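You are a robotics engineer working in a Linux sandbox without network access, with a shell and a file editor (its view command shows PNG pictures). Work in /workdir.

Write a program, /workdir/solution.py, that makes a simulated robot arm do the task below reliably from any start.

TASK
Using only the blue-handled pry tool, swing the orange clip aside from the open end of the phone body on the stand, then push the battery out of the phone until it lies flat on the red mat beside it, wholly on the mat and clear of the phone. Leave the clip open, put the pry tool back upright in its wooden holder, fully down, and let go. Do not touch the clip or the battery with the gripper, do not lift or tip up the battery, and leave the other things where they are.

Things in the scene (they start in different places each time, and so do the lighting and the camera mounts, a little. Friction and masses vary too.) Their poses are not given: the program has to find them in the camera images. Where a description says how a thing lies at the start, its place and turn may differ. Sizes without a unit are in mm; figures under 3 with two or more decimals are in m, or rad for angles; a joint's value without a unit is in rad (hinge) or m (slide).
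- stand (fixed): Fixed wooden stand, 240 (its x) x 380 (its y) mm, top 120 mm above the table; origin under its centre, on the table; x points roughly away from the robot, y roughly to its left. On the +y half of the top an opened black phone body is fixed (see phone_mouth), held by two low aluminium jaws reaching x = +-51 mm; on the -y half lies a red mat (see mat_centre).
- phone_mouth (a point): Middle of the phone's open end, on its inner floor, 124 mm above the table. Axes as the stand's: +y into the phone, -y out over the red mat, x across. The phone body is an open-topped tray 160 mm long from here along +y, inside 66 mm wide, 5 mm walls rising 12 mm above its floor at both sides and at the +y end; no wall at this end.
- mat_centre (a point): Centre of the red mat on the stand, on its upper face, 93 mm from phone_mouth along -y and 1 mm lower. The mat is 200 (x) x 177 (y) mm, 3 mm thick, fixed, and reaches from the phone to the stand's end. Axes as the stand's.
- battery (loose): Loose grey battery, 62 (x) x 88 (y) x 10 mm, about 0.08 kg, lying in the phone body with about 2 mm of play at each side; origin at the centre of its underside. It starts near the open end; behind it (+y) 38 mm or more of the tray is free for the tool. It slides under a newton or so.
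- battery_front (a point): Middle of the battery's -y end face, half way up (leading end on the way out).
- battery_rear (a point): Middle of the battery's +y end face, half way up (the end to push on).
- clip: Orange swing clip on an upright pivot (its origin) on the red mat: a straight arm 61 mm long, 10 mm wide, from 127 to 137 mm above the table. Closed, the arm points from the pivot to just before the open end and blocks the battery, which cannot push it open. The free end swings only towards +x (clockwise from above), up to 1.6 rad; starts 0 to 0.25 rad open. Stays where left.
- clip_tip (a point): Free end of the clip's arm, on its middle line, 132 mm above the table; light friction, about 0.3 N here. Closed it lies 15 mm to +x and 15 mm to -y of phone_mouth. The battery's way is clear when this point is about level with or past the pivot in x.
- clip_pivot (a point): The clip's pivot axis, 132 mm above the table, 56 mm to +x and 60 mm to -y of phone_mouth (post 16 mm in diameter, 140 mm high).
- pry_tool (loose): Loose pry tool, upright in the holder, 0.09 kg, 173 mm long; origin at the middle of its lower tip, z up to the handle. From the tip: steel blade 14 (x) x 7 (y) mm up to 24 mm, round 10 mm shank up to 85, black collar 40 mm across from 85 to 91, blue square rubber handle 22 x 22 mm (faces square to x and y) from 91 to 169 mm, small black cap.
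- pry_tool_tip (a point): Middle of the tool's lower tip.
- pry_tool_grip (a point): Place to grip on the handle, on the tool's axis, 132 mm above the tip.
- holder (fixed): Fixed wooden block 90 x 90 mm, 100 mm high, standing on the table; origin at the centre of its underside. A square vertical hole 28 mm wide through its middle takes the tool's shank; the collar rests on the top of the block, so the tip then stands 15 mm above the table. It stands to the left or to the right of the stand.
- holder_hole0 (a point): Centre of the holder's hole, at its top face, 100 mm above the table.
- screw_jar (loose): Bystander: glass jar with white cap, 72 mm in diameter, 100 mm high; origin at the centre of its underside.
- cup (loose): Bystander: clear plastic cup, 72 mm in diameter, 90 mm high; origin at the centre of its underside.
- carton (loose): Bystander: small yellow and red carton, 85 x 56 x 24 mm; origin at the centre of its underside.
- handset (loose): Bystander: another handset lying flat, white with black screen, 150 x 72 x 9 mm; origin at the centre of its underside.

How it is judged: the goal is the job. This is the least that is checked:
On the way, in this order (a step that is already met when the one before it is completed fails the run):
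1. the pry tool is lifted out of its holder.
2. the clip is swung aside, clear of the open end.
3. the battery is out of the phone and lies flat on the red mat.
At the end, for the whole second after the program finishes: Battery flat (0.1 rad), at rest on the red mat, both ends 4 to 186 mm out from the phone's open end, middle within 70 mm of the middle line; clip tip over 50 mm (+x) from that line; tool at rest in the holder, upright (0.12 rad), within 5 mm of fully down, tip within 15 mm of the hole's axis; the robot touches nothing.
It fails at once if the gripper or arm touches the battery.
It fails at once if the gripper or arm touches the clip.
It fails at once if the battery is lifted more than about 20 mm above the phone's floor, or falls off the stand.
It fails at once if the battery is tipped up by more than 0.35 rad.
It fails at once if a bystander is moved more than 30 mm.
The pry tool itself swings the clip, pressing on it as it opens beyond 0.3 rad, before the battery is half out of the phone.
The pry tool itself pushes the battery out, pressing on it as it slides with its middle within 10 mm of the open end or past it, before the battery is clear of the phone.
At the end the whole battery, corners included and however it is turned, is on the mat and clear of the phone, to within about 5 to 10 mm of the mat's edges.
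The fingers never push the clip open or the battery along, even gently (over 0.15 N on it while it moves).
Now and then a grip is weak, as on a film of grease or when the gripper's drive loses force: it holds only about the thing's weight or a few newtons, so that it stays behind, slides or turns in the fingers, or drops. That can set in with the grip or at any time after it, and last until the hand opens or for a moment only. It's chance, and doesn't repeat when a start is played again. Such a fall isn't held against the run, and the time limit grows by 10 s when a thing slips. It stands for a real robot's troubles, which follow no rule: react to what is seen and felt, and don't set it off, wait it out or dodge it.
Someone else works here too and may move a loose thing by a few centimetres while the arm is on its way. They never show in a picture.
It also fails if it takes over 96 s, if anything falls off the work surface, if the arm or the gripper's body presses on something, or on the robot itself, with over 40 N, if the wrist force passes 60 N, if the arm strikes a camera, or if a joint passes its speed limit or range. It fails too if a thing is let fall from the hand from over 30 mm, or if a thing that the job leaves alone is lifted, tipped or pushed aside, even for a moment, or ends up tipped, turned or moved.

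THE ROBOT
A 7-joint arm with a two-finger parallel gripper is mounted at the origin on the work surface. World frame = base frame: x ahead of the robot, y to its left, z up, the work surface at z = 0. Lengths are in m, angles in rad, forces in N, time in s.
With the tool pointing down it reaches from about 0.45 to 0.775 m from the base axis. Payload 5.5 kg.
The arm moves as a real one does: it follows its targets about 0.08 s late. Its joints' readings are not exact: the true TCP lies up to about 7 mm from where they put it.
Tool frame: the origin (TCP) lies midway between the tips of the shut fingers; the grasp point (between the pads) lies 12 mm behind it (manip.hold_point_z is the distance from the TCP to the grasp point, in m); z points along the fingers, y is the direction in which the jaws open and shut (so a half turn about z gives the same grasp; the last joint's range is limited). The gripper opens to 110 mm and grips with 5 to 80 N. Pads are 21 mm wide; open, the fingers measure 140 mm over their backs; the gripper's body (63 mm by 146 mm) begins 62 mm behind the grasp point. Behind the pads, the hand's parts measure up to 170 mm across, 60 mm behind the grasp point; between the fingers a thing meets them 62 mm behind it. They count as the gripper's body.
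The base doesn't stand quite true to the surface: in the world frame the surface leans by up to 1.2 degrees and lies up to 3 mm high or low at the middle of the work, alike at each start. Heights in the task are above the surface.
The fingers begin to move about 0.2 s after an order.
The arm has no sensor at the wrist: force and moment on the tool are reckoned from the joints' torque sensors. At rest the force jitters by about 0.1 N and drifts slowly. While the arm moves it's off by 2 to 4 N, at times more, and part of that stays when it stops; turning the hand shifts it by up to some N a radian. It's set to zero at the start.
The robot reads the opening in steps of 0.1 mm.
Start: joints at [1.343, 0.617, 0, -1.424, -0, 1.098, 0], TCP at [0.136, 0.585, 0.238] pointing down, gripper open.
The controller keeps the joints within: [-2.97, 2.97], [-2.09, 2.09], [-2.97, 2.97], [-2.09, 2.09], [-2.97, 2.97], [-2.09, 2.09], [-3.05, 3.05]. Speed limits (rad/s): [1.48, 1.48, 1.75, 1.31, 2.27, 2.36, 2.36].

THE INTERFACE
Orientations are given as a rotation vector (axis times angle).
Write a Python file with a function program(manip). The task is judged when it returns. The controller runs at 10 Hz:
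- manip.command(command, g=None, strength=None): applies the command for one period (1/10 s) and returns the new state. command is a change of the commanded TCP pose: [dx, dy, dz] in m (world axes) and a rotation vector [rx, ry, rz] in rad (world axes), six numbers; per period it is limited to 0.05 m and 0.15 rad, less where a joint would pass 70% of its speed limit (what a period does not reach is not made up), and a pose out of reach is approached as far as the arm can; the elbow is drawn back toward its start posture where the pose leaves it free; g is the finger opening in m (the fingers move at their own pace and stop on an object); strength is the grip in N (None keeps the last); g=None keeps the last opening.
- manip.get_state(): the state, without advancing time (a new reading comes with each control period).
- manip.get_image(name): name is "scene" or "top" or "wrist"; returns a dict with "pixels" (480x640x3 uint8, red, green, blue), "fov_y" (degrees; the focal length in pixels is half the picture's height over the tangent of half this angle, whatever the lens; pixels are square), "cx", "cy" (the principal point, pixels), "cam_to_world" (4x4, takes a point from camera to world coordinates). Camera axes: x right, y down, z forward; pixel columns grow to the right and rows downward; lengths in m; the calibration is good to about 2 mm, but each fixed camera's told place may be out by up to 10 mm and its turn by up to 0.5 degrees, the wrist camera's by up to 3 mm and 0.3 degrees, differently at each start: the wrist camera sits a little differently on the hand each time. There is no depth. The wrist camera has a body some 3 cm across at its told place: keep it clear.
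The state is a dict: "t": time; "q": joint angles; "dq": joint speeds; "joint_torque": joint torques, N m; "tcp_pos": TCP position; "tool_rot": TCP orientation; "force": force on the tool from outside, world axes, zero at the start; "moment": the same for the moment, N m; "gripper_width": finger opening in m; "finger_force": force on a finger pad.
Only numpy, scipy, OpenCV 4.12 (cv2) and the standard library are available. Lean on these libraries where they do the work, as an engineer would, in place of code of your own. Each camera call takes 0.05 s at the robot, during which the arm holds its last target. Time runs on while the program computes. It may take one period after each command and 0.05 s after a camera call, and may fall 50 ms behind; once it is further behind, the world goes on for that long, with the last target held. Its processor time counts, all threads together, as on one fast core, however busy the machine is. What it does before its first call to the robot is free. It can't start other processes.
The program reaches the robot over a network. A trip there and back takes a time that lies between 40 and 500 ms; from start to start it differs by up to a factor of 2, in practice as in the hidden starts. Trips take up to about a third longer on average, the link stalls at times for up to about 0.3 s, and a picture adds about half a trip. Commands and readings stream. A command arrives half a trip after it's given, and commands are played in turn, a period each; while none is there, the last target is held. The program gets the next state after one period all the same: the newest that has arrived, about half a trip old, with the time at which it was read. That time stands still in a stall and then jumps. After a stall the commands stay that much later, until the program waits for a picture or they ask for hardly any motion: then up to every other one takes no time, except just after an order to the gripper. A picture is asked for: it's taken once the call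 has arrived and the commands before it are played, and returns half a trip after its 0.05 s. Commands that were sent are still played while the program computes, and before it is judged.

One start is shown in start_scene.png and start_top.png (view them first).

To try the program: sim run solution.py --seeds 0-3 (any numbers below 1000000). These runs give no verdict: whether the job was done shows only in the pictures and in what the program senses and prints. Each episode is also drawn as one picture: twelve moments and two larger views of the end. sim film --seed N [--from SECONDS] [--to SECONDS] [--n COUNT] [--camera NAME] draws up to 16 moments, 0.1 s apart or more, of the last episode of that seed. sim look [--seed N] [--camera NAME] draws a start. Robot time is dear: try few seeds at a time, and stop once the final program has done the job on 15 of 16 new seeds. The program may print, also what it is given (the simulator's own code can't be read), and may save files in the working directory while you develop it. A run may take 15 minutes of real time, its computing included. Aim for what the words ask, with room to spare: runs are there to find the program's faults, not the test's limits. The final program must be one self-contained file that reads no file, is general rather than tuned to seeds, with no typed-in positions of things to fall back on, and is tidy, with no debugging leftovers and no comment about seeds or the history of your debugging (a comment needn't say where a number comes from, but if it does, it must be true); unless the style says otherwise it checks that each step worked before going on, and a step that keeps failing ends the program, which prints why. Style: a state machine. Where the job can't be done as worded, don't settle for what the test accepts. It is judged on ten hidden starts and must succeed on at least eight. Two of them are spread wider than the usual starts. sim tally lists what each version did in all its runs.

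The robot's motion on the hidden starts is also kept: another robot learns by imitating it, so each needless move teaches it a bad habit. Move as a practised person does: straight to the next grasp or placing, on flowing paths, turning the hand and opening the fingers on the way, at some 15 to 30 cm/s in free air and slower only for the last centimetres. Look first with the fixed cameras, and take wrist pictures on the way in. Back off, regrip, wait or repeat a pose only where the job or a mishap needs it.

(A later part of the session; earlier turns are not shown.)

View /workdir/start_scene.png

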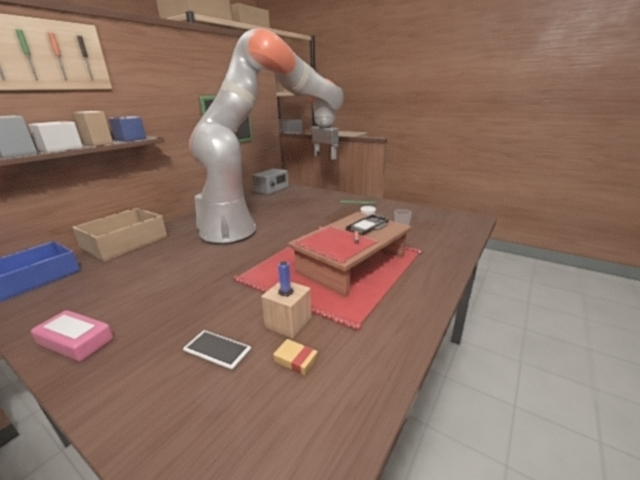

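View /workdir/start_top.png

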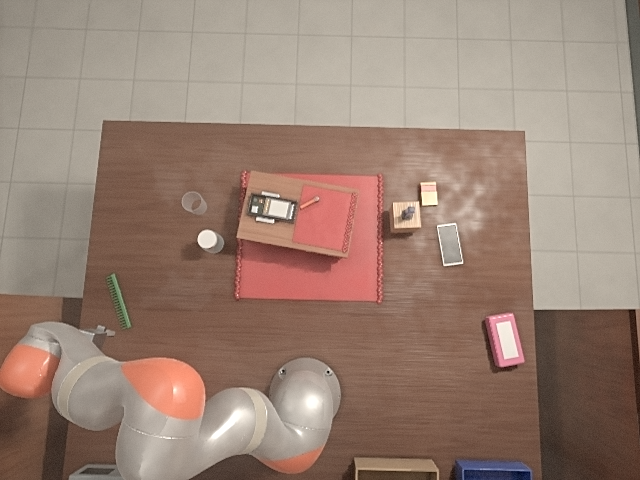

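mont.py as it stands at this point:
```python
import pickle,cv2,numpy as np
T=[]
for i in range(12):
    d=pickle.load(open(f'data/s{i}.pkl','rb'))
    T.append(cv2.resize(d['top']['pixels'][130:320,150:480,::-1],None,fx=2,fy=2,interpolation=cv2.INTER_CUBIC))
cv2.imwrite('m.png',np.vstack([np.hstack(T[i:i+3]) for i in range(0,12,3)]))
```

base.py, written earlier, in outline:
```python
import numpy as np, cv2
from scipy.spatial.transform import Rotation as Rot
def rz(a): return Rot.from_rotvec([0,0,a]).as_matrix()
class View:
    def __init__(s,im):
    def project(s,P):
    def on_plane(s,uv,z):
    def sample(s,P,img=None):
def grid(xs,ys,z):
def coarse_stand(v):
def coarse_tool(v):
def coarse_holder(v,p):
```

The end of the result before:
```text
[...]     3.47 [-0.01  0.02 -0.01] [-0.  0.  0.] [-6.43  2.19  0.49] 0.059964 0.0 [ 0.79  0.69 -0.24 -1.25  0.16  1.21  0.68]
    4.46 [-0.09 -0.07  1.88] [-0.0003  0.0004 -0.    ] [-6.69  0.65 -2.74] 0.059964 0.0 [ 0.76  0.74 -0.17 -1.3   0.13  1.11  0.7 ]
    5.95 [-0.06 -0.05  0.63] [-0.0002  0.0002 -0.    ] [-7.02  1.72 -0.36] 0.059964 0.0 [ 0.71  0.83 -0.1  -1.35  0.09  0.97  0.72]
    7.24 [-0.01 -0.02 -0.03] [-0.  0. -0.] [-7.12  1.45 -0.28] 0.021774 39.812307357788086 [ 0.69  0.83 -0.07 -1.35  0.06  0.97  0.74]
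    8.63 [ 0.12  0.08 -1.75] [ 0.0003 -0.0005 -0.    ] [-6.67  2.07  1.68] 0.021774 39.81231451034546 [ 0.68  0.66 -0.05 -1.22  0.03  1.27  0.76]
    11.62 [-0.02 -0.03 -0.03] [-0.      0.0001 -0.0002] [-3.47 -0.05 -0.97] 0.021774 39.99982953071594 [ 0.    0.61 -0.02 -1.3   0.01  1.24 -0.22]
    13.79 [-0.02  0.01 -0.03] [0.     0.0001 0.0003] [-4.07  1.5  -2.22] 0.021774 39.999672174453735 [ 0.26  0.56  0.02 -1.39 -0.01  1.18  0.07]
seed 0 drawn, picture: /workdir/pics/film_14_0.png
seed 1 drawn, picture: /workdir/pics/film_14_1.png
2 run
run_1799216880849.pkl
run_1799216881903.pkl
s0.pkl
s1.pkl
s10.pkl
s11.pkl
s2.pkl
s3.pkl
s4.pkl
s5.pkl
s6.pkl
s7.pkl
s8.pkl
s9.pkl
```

```bash
cd /workdir; cat > mont.py <<'E'
import pickle,cv2,numpy as np,glob
for k,f in enumerate(sorted(glob.glob('data/run_*'))):
    s,h,log=pickle.load(open(f,'rb'))
    T=[im['pixels'][...,::-1] for t,im,st in log if t not in('top','top2')]
    cv2.imwrite(f'm{k}.png',np.vstack([np.hstack(T[i:i+3]) for i in range(0,9,3)]))
E
python3 mont.py
```

View /workdir/m0.png

View /workdir/m1.png

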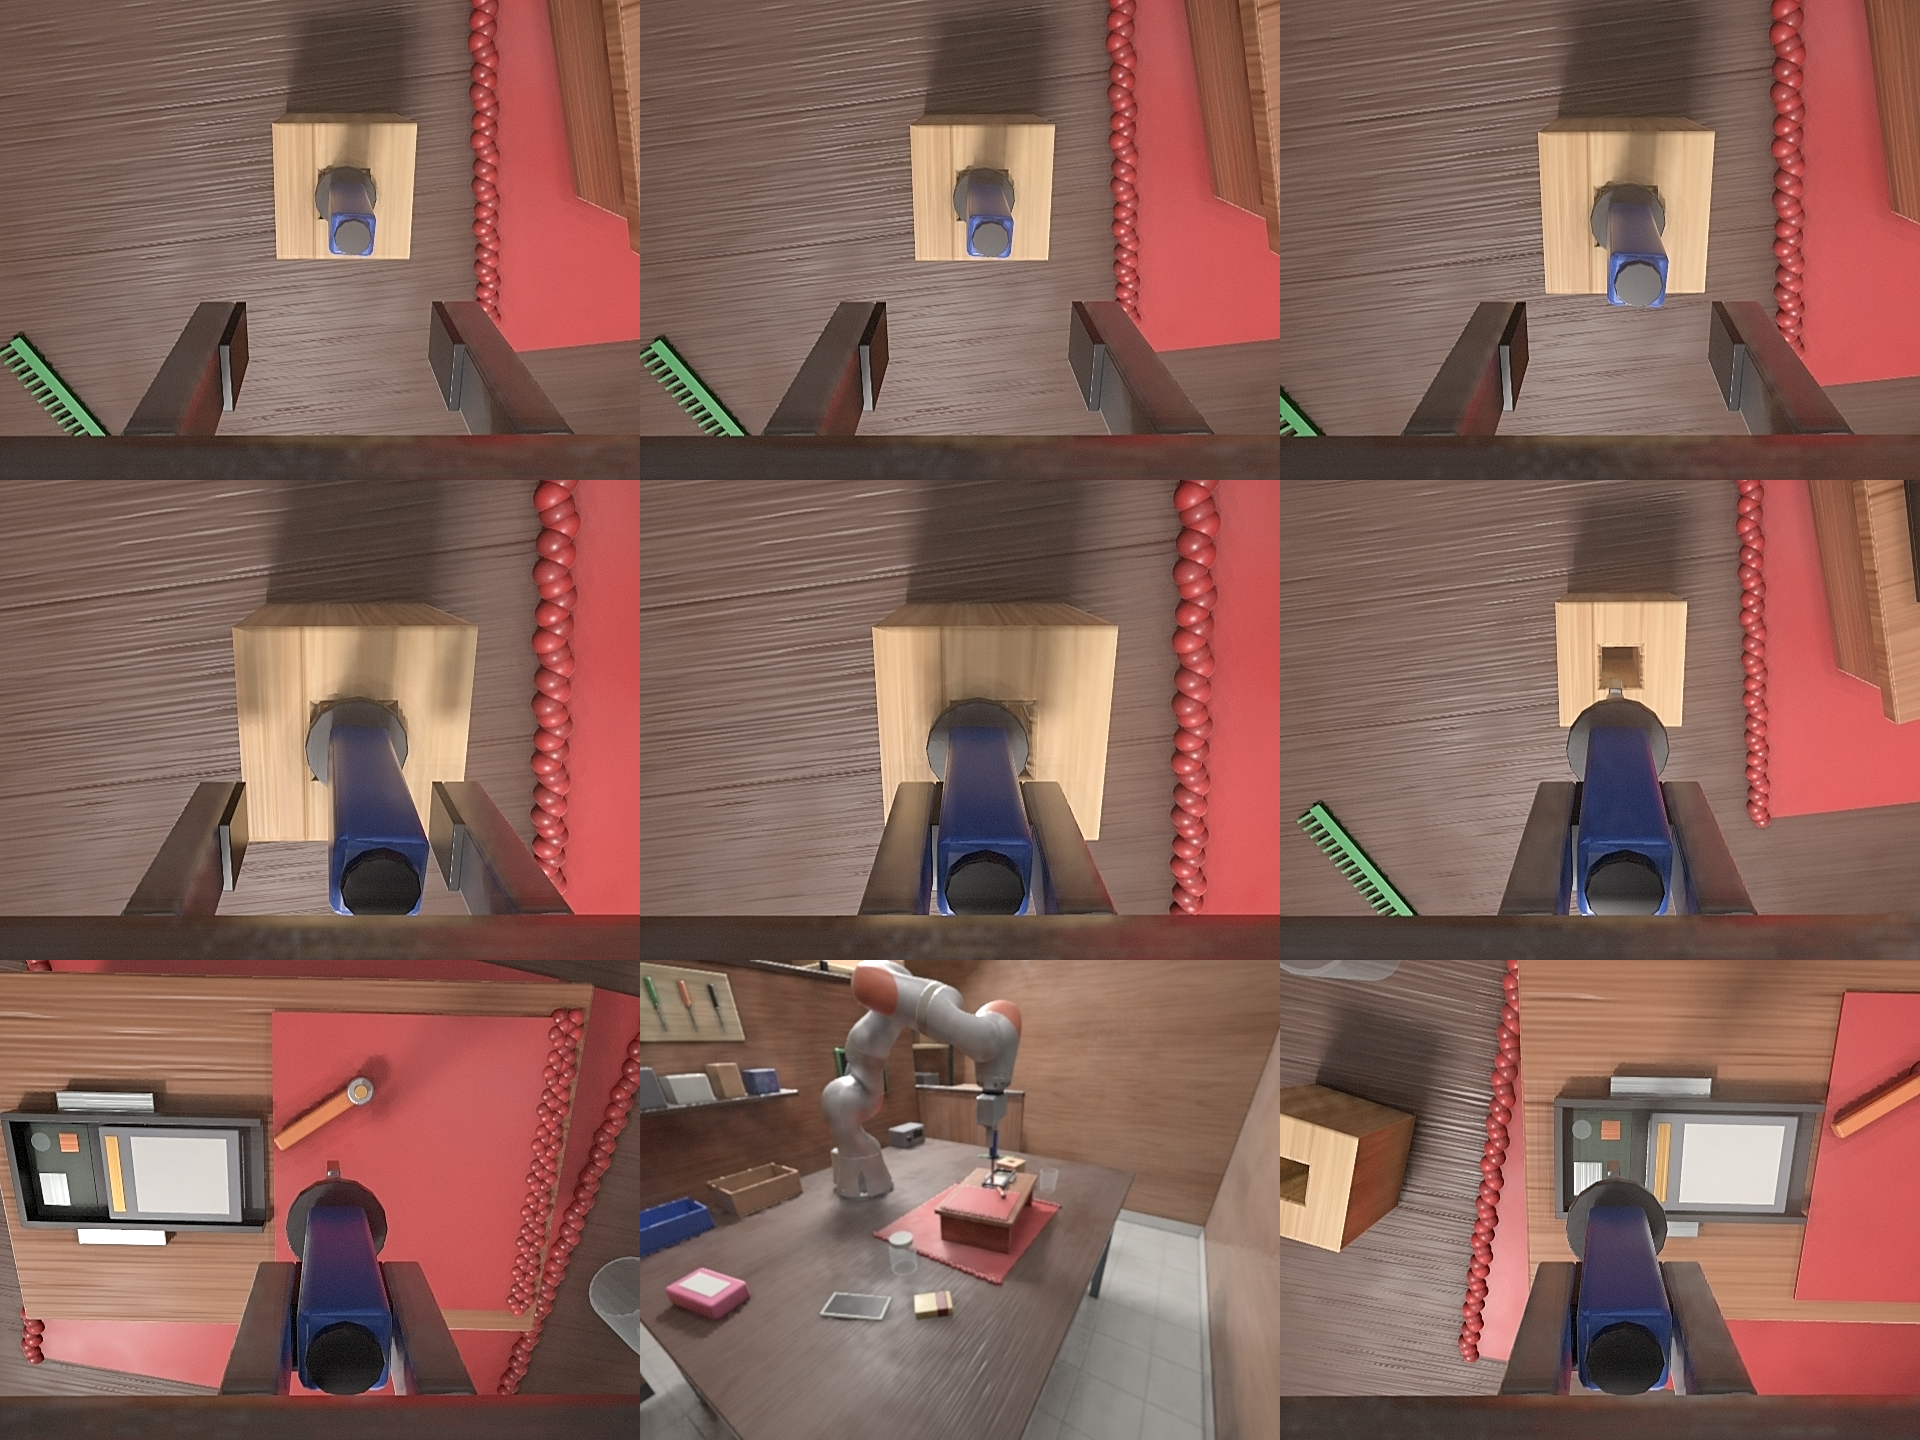

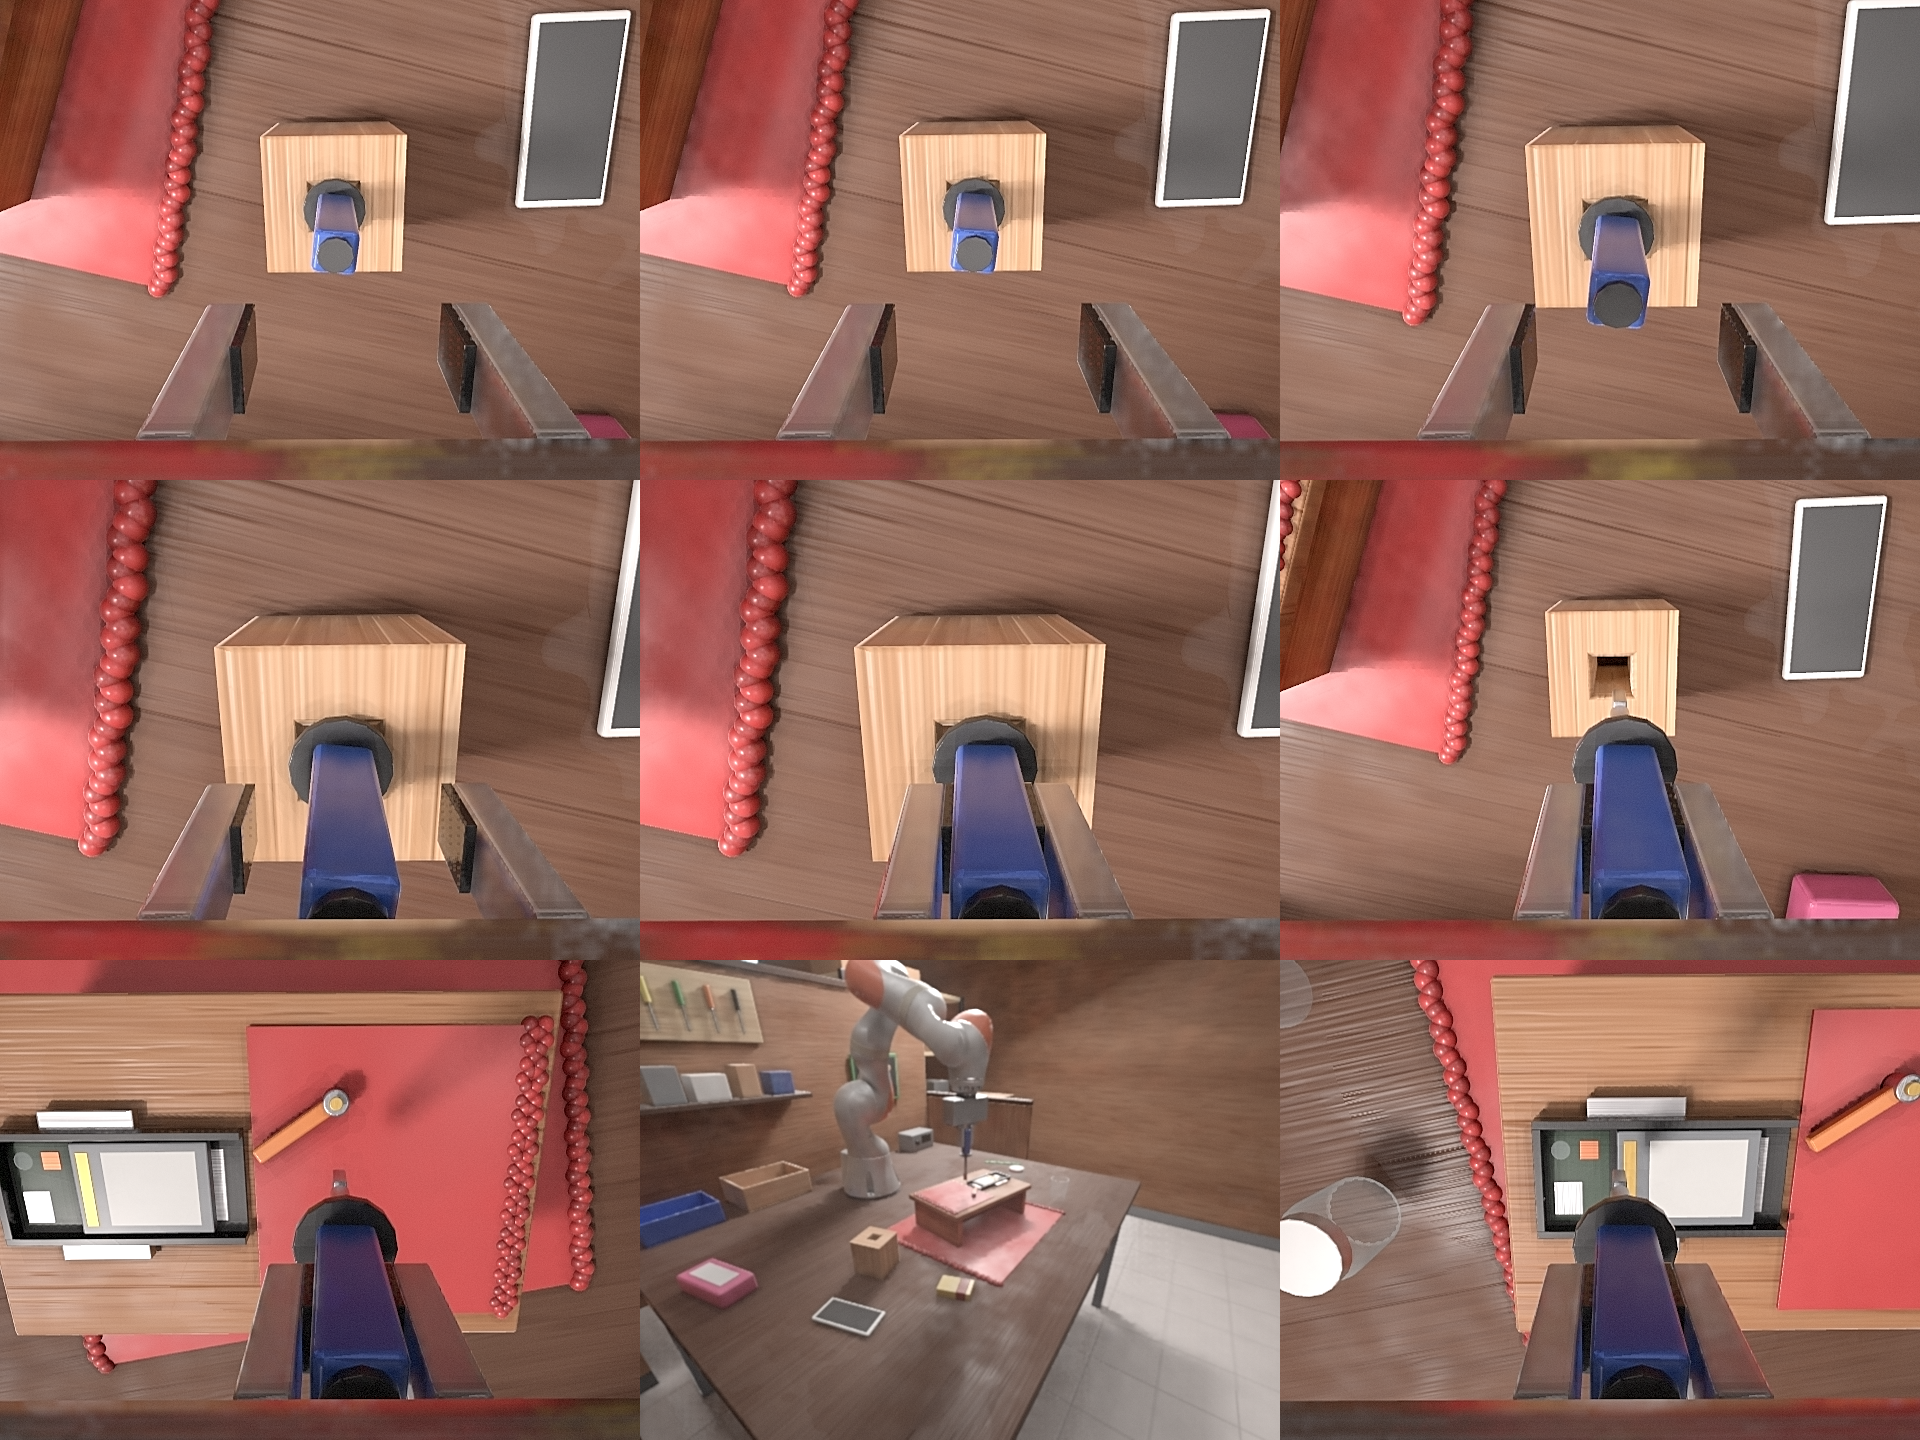

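```bash
cd /workdir; cat > t2.py <<'E'
from base import *
import pickle,glob
from scipy.optimize import least_squares
def edge(a,b,step=0.006):
    a,b=np.array(a,float),np.array(b,float); n=int(np.linalg.norm(b-a)/step)+1
    return a+(b-a)*((np.arange(n)+.5)/n)[:,None],np.tile((b-a)/np.linalg.norm(b-a),(n,1))
def proj(v,P,k1):
    q=(P-v.p)@v.R; n=q[:,:2]/q[:,2:]; return n*(1+k1*(n**2).sum(1,keepdims=True))*v.f+v.c
def world(x,P): return Rot.from_euler('zyx',x[3:6]).apply(P)+x[:3]
def measure(v,img,W,W2,r,k1):
    u=proj(v,W,k1); t=proj(v,W2,k1)-u; t/=np.linalg.norm(t,axis=1,keepdims=True); n=np.c_[t[:,1],-t[:,0]]
    s=np.arange(-r-1,r+1.01,.5)
    pr=0
    for d in(-2,0,2):
        g=(u[:,None]+s[:,None]*n[:,None]+d*t[:,None]).astype(np.float32); pr=pr+cv2.remap(img,g[...,0],g[...,1],1)/3
    g=pr[:,2:]-pr[:,:-2]; s=s[1:-1]; i=np.clip(g.argmax(1),1,len(s)-2); k=np.arange(len(i))
    a,b,c=g[k,i-1],g[k,i],g[k,i+1]; o=s[i]+.5*np.clip(.5*(a-c)/(a-2*b+c-1e-9),-1,1)
    ok=(u[:,0]>5)&(u[:,0]<635)&(u[:,1]>5)&(u[:,1]<430)&~((u[:,1]>215)&(abs(u[:,0]-340)<60+(u[:,1]-215)*.4))
    return u+o[:,None]*n,n,b*ok
E=[edge((-.1,-.0045,.123),(-.1,-.17,.123)),edge((.1,-.17,.123),(.1,-.0045,.123)),edge((.1,-.0045,.122),(.04,-.0045,.122)),edge((-.04,-.0045,.122),(-.1,-.0045,.122)),
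 edge((.12,-.18,.12),(.12,.198,.12))[::1],edge((-.12,.198,.12),(-.12,-.18,.12))]
E[4]=(E[4][0],-E[4][1]);E[5]=(E[5][0],-E[5][1])
P=np.vstack([e[0] for e in E])-[0,0,.123];D=np.vstack([e[1] for e in E])
for k,f in enumerate(sorted(glob.glob('data/run_*'))):
    s,h,log=pickle.load(open(f,'rb')); L={t:im for t,im,st in log}
    out=[]
    for tags in(['stand'],['rear'],['stand','rear']):
      for free in (0,1):
        vs=[View(L[t]) for t in tags]
        x=np.array([s[1],s[2],.123,s[3],0,0,0])
        for r in(25,12,5,3,3):
            M=[]
            for v in vs:
                l=np.log(cv2.GaussianBlur(v.rgb,(0,0),.8)+10); img=l[...,0]+l[...,2]-2*l[...,1]
                M.append(measure(v,img,world(x,P),world(x,P+D*.001),r,x[6]))
            def res(x): return np.concatenate([(((proj(v,world(x,P),x[6])-m)*n).sum(1))[b>.08] for v,(m,n,b) in zip(vs,M)]+[x[4:6]/.05,[x[6]*(1 if free and r<10 else 1e4)]])
            x=least_squares(res,x,loss='cauchy',f_scale=r/4).x
        print(tags,np.round(x,4),len(res(x)),np.median(abs(res(x))).round(2))
    for v,(m,n,b) in zip(vs,M):
        im=cv2.resize(v.rgb[...,::-1].astype(np.uint8),None,fx=1.5,fy=1.5)
        for p,q in zip(m[b>.08],proj(v,world(x,P),x[6])[b>.08]): cv2.line(im,np.int32(p*1.5),np.int32((p+10*(q-p))*1.5),(0,255,0))
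        out.append(im)
    G=grid(np.arange(.13,-.13,-.0004),np.arange(.2,-.18,-.0004),.011)
    o=[]
    for v in vs:
        uv=proj(v,world(x,G.reshape(-1,3)),x[6]).reshape(*G.shape[:2],2).astype(np.float32)
        o.append(cv2.copyMakeBorder(cv2.remap(v.rgb,uv[...,0],uv[...,1],1)[...,::-1],0,0,0,960-G.shape[1],0))
    cv2.imwrite(f'm{k}.png',np.vstack([np.hstack(out),np.hstack(o)]))
E
python3 t2.py
```

View /workdir/m1.png

```text
['stand'] [ 0.605   0.0371  0.1217  0.1793  0.0149 -0.0108 -0.    ] 112 0.22
['stand'] [ 0.605   0.0369  0.1234  0.1796  0.0093 -0.0085 -0.0124] 112 0.27
['rear'] [ 0.6031  0.0383  0.1268  0.1901 -0.052  -0.0142 -0.    ] 68 0.07
['rear'] [ 0.6035  0.0385  0.1278  0.1892 -0.0528 -0.017  -0.0089] 68 0.07
['stand', 'rear'] [ 0.6042  0.0368  0.1237  0.1788 -0.0151 -0.0076 -0.    ] 176 0.36
['stand', 'rear'] [ 0.6043  0.0368  0.1237  0.1788 -0.0149 -0.0079 -0.0014] 177 0.37
['stand'] [ 0.5179  0.0284  0.1179 -0.195   0.0415  0.0018 -0.    ] 114 0.19
['stand'] [ 0.5178  0.028   0.12   -0.1948  0.0281  0.0014 -0.0169] 114 0.21
['rear'] [ 0.5153  0.0281  0.1224 -0.192  -0.0279 -0.0092 -0.    ] 93 0.2
['rear'] [ 0.5158  0.0284  0.1245 -0.1904 -0.0332 -0.0218 -0.0191] 93 0.14
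['stand', 'rear'] [ 0.5159  0.0272  0.1216 -0.1905 -0.0102 -0.0093 -0.    ] 202 0.49
['stand', 'rear'] [ 0.5175  0.0279  0.12   -0.1931  0.03   -0.0064 -0.0145] 201 0.32
[ WARN:0@0.710] global loadsave.cpp:1063 imwrite_ Unsupported depth image for selected encoder is fallbacked to CV_8U.
```

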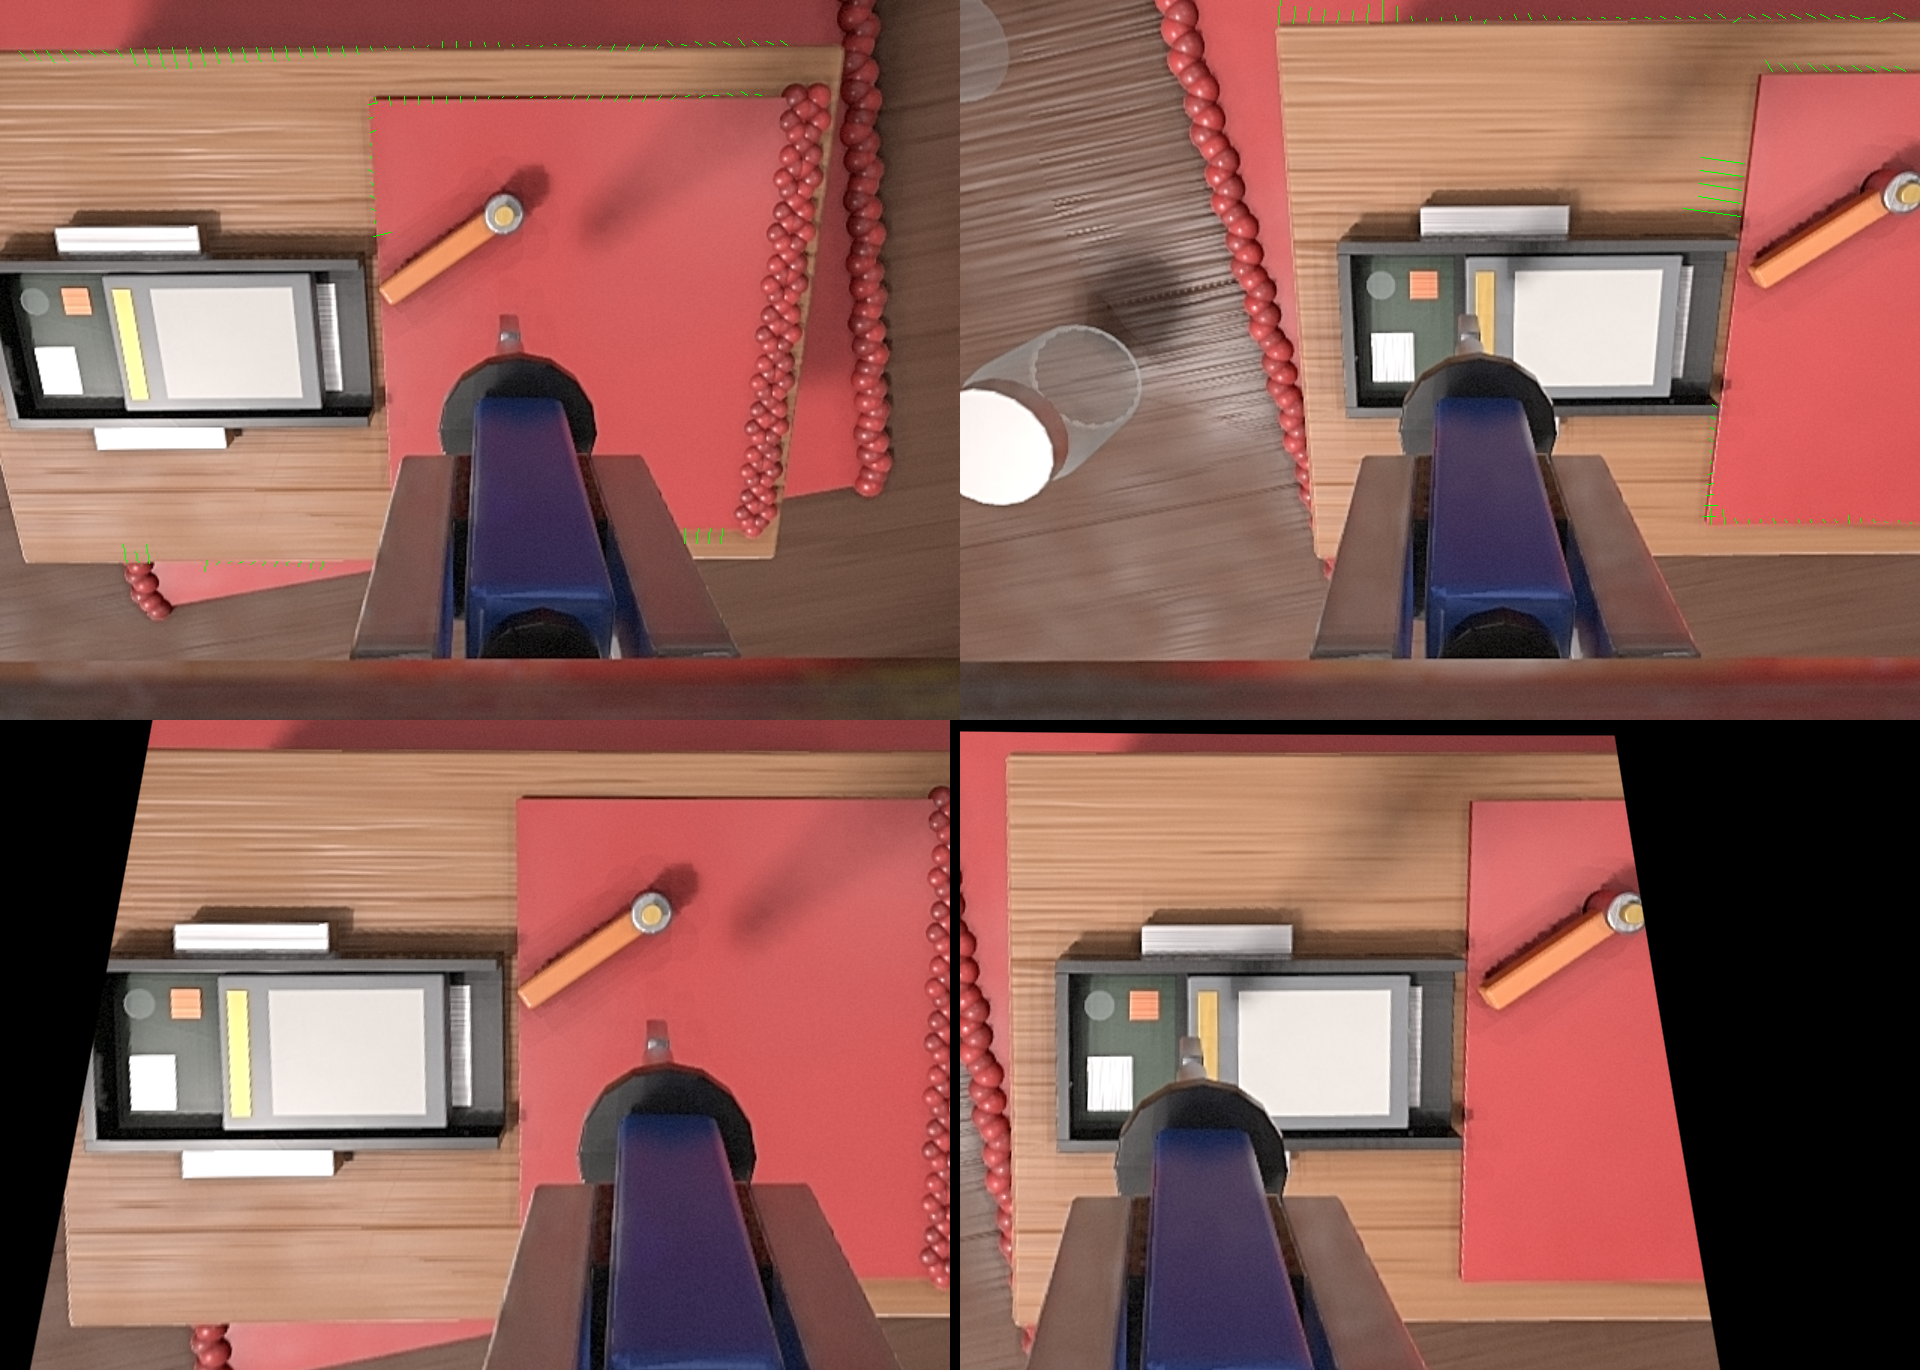

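```bash
cd /workdir; cat > t3.py <<'E'
from base import *
import pickle,glob
from scipy.optimize import least_squares
np.set_printoptions(suppress=True,precision=4,linewidth=160)
for k,f in enumerate(sorted(glob.glob('data/run_*'))):
    s,h,log=pickle.load(open(f,'rb')); L={t:im for t,im,st in log}
    g=np.mean([L[t]['pixels'].astype(float).sum(-1) for t in('hover','low','pre','lift','stand','rear')],0)
    rows=[]
    for c in(20,60,100,170,240,300,400,440,500,580,620):
        p=g[425:450,c-15:c+15].mean(1); d=-np.diff(p); i=d.argmax(); w=d[i-1:i+2]; rows.append(425.5+i+(w@[-1,0,1])/w.sum())
    print(np.round(rows,2))
    # bundle
    tags=['hover','low','pre','lift','stand','rear']; sift=cv2.SIFT_create(contrastThreshold=0.02)
    K={}
    for t in tags:
        m=np.full((480,640),255,np.uint8); m[425:]=0; m[295:,110:590]=0; m[200:,270:410]=0
        K[t]=sift.detectAndCompute(cv2.cvtColor(L[t]['pixels'],cv2.COLOR_RGB2GRAY),m)
    M=[]
    for a,b in(('hover','low'),('low','pre'),('hover','pre'),('lift','low'),('stand','rear')):
        mm=[m for m,n in cv2.BFMatcher().knnMatch(K[a][1],K[b][1],k=2) if m.distance<.7*n.distance]
        M.append((View(L[a]),View(L[b]),np.array([K[a][0][m.queryIdx].pt for m in mm]),np.array([K[b][0][m.trainIdx].pt for m in mm]))); print(a,b,len(mm),end='; ')
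    def ray(v,u,x):
        n=(u-v.c)/v.f; n=n*(1-x[0]*(n**2).sum(1,keepdims=True)); return np.c_[n,np.ones(len(n))]@(v.R@Rot.from_rotvec(x[1:4]).as_matrix()).T
    def res(x):
        r=[]
        for a,b,u,w in M:
            n=np.cross(ray(a,u,x),b.p-a.p); n/=np.linalg.norm(n,axis=1,keepdims=True); r.append((n*ray(b,w,x)).sum(1)*470)
        return np.concatenate(r+[x[1:]/0.01])
    r=least_squares(res,np.zeros(4),loss='cauchy',f_scale=.5); print('\n',r.x,np.median(abs(r.fun)),np.median(abs(res(np.zeros(4)))))
E
python3 t3.py
```

```text
[435.62 435.39 435.14 435.14 434.86 435.05 435.16 435.77 434.47 434.08 434.15]
hover low 117; low pre 107; hover pre 73; lift low 103; stand rear 37; 
 [-0.0077  0.0029  0.0016 -0.0019] 0.9223715302209708 0.9948723940721759
Traceback (most recent call last):
  File "/workdir/t3.py", line 10, in <module>
    p=g[425:450,c-15:c+15].mean(1); d=-np.diff(p); i=d.argmax(); w=d[i-1:i+2]; rows.append(425.5+i+(w@[-1,0,1])/w.sum())
                                                                                                    ~^~~~~~~~~
ValueError: matmul: Input operand 1 has a mismatch in its core dimension 0, with gufunc signature (n?,k),(k,m?)->(n?,m?) (size 3 is different from 2)
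```

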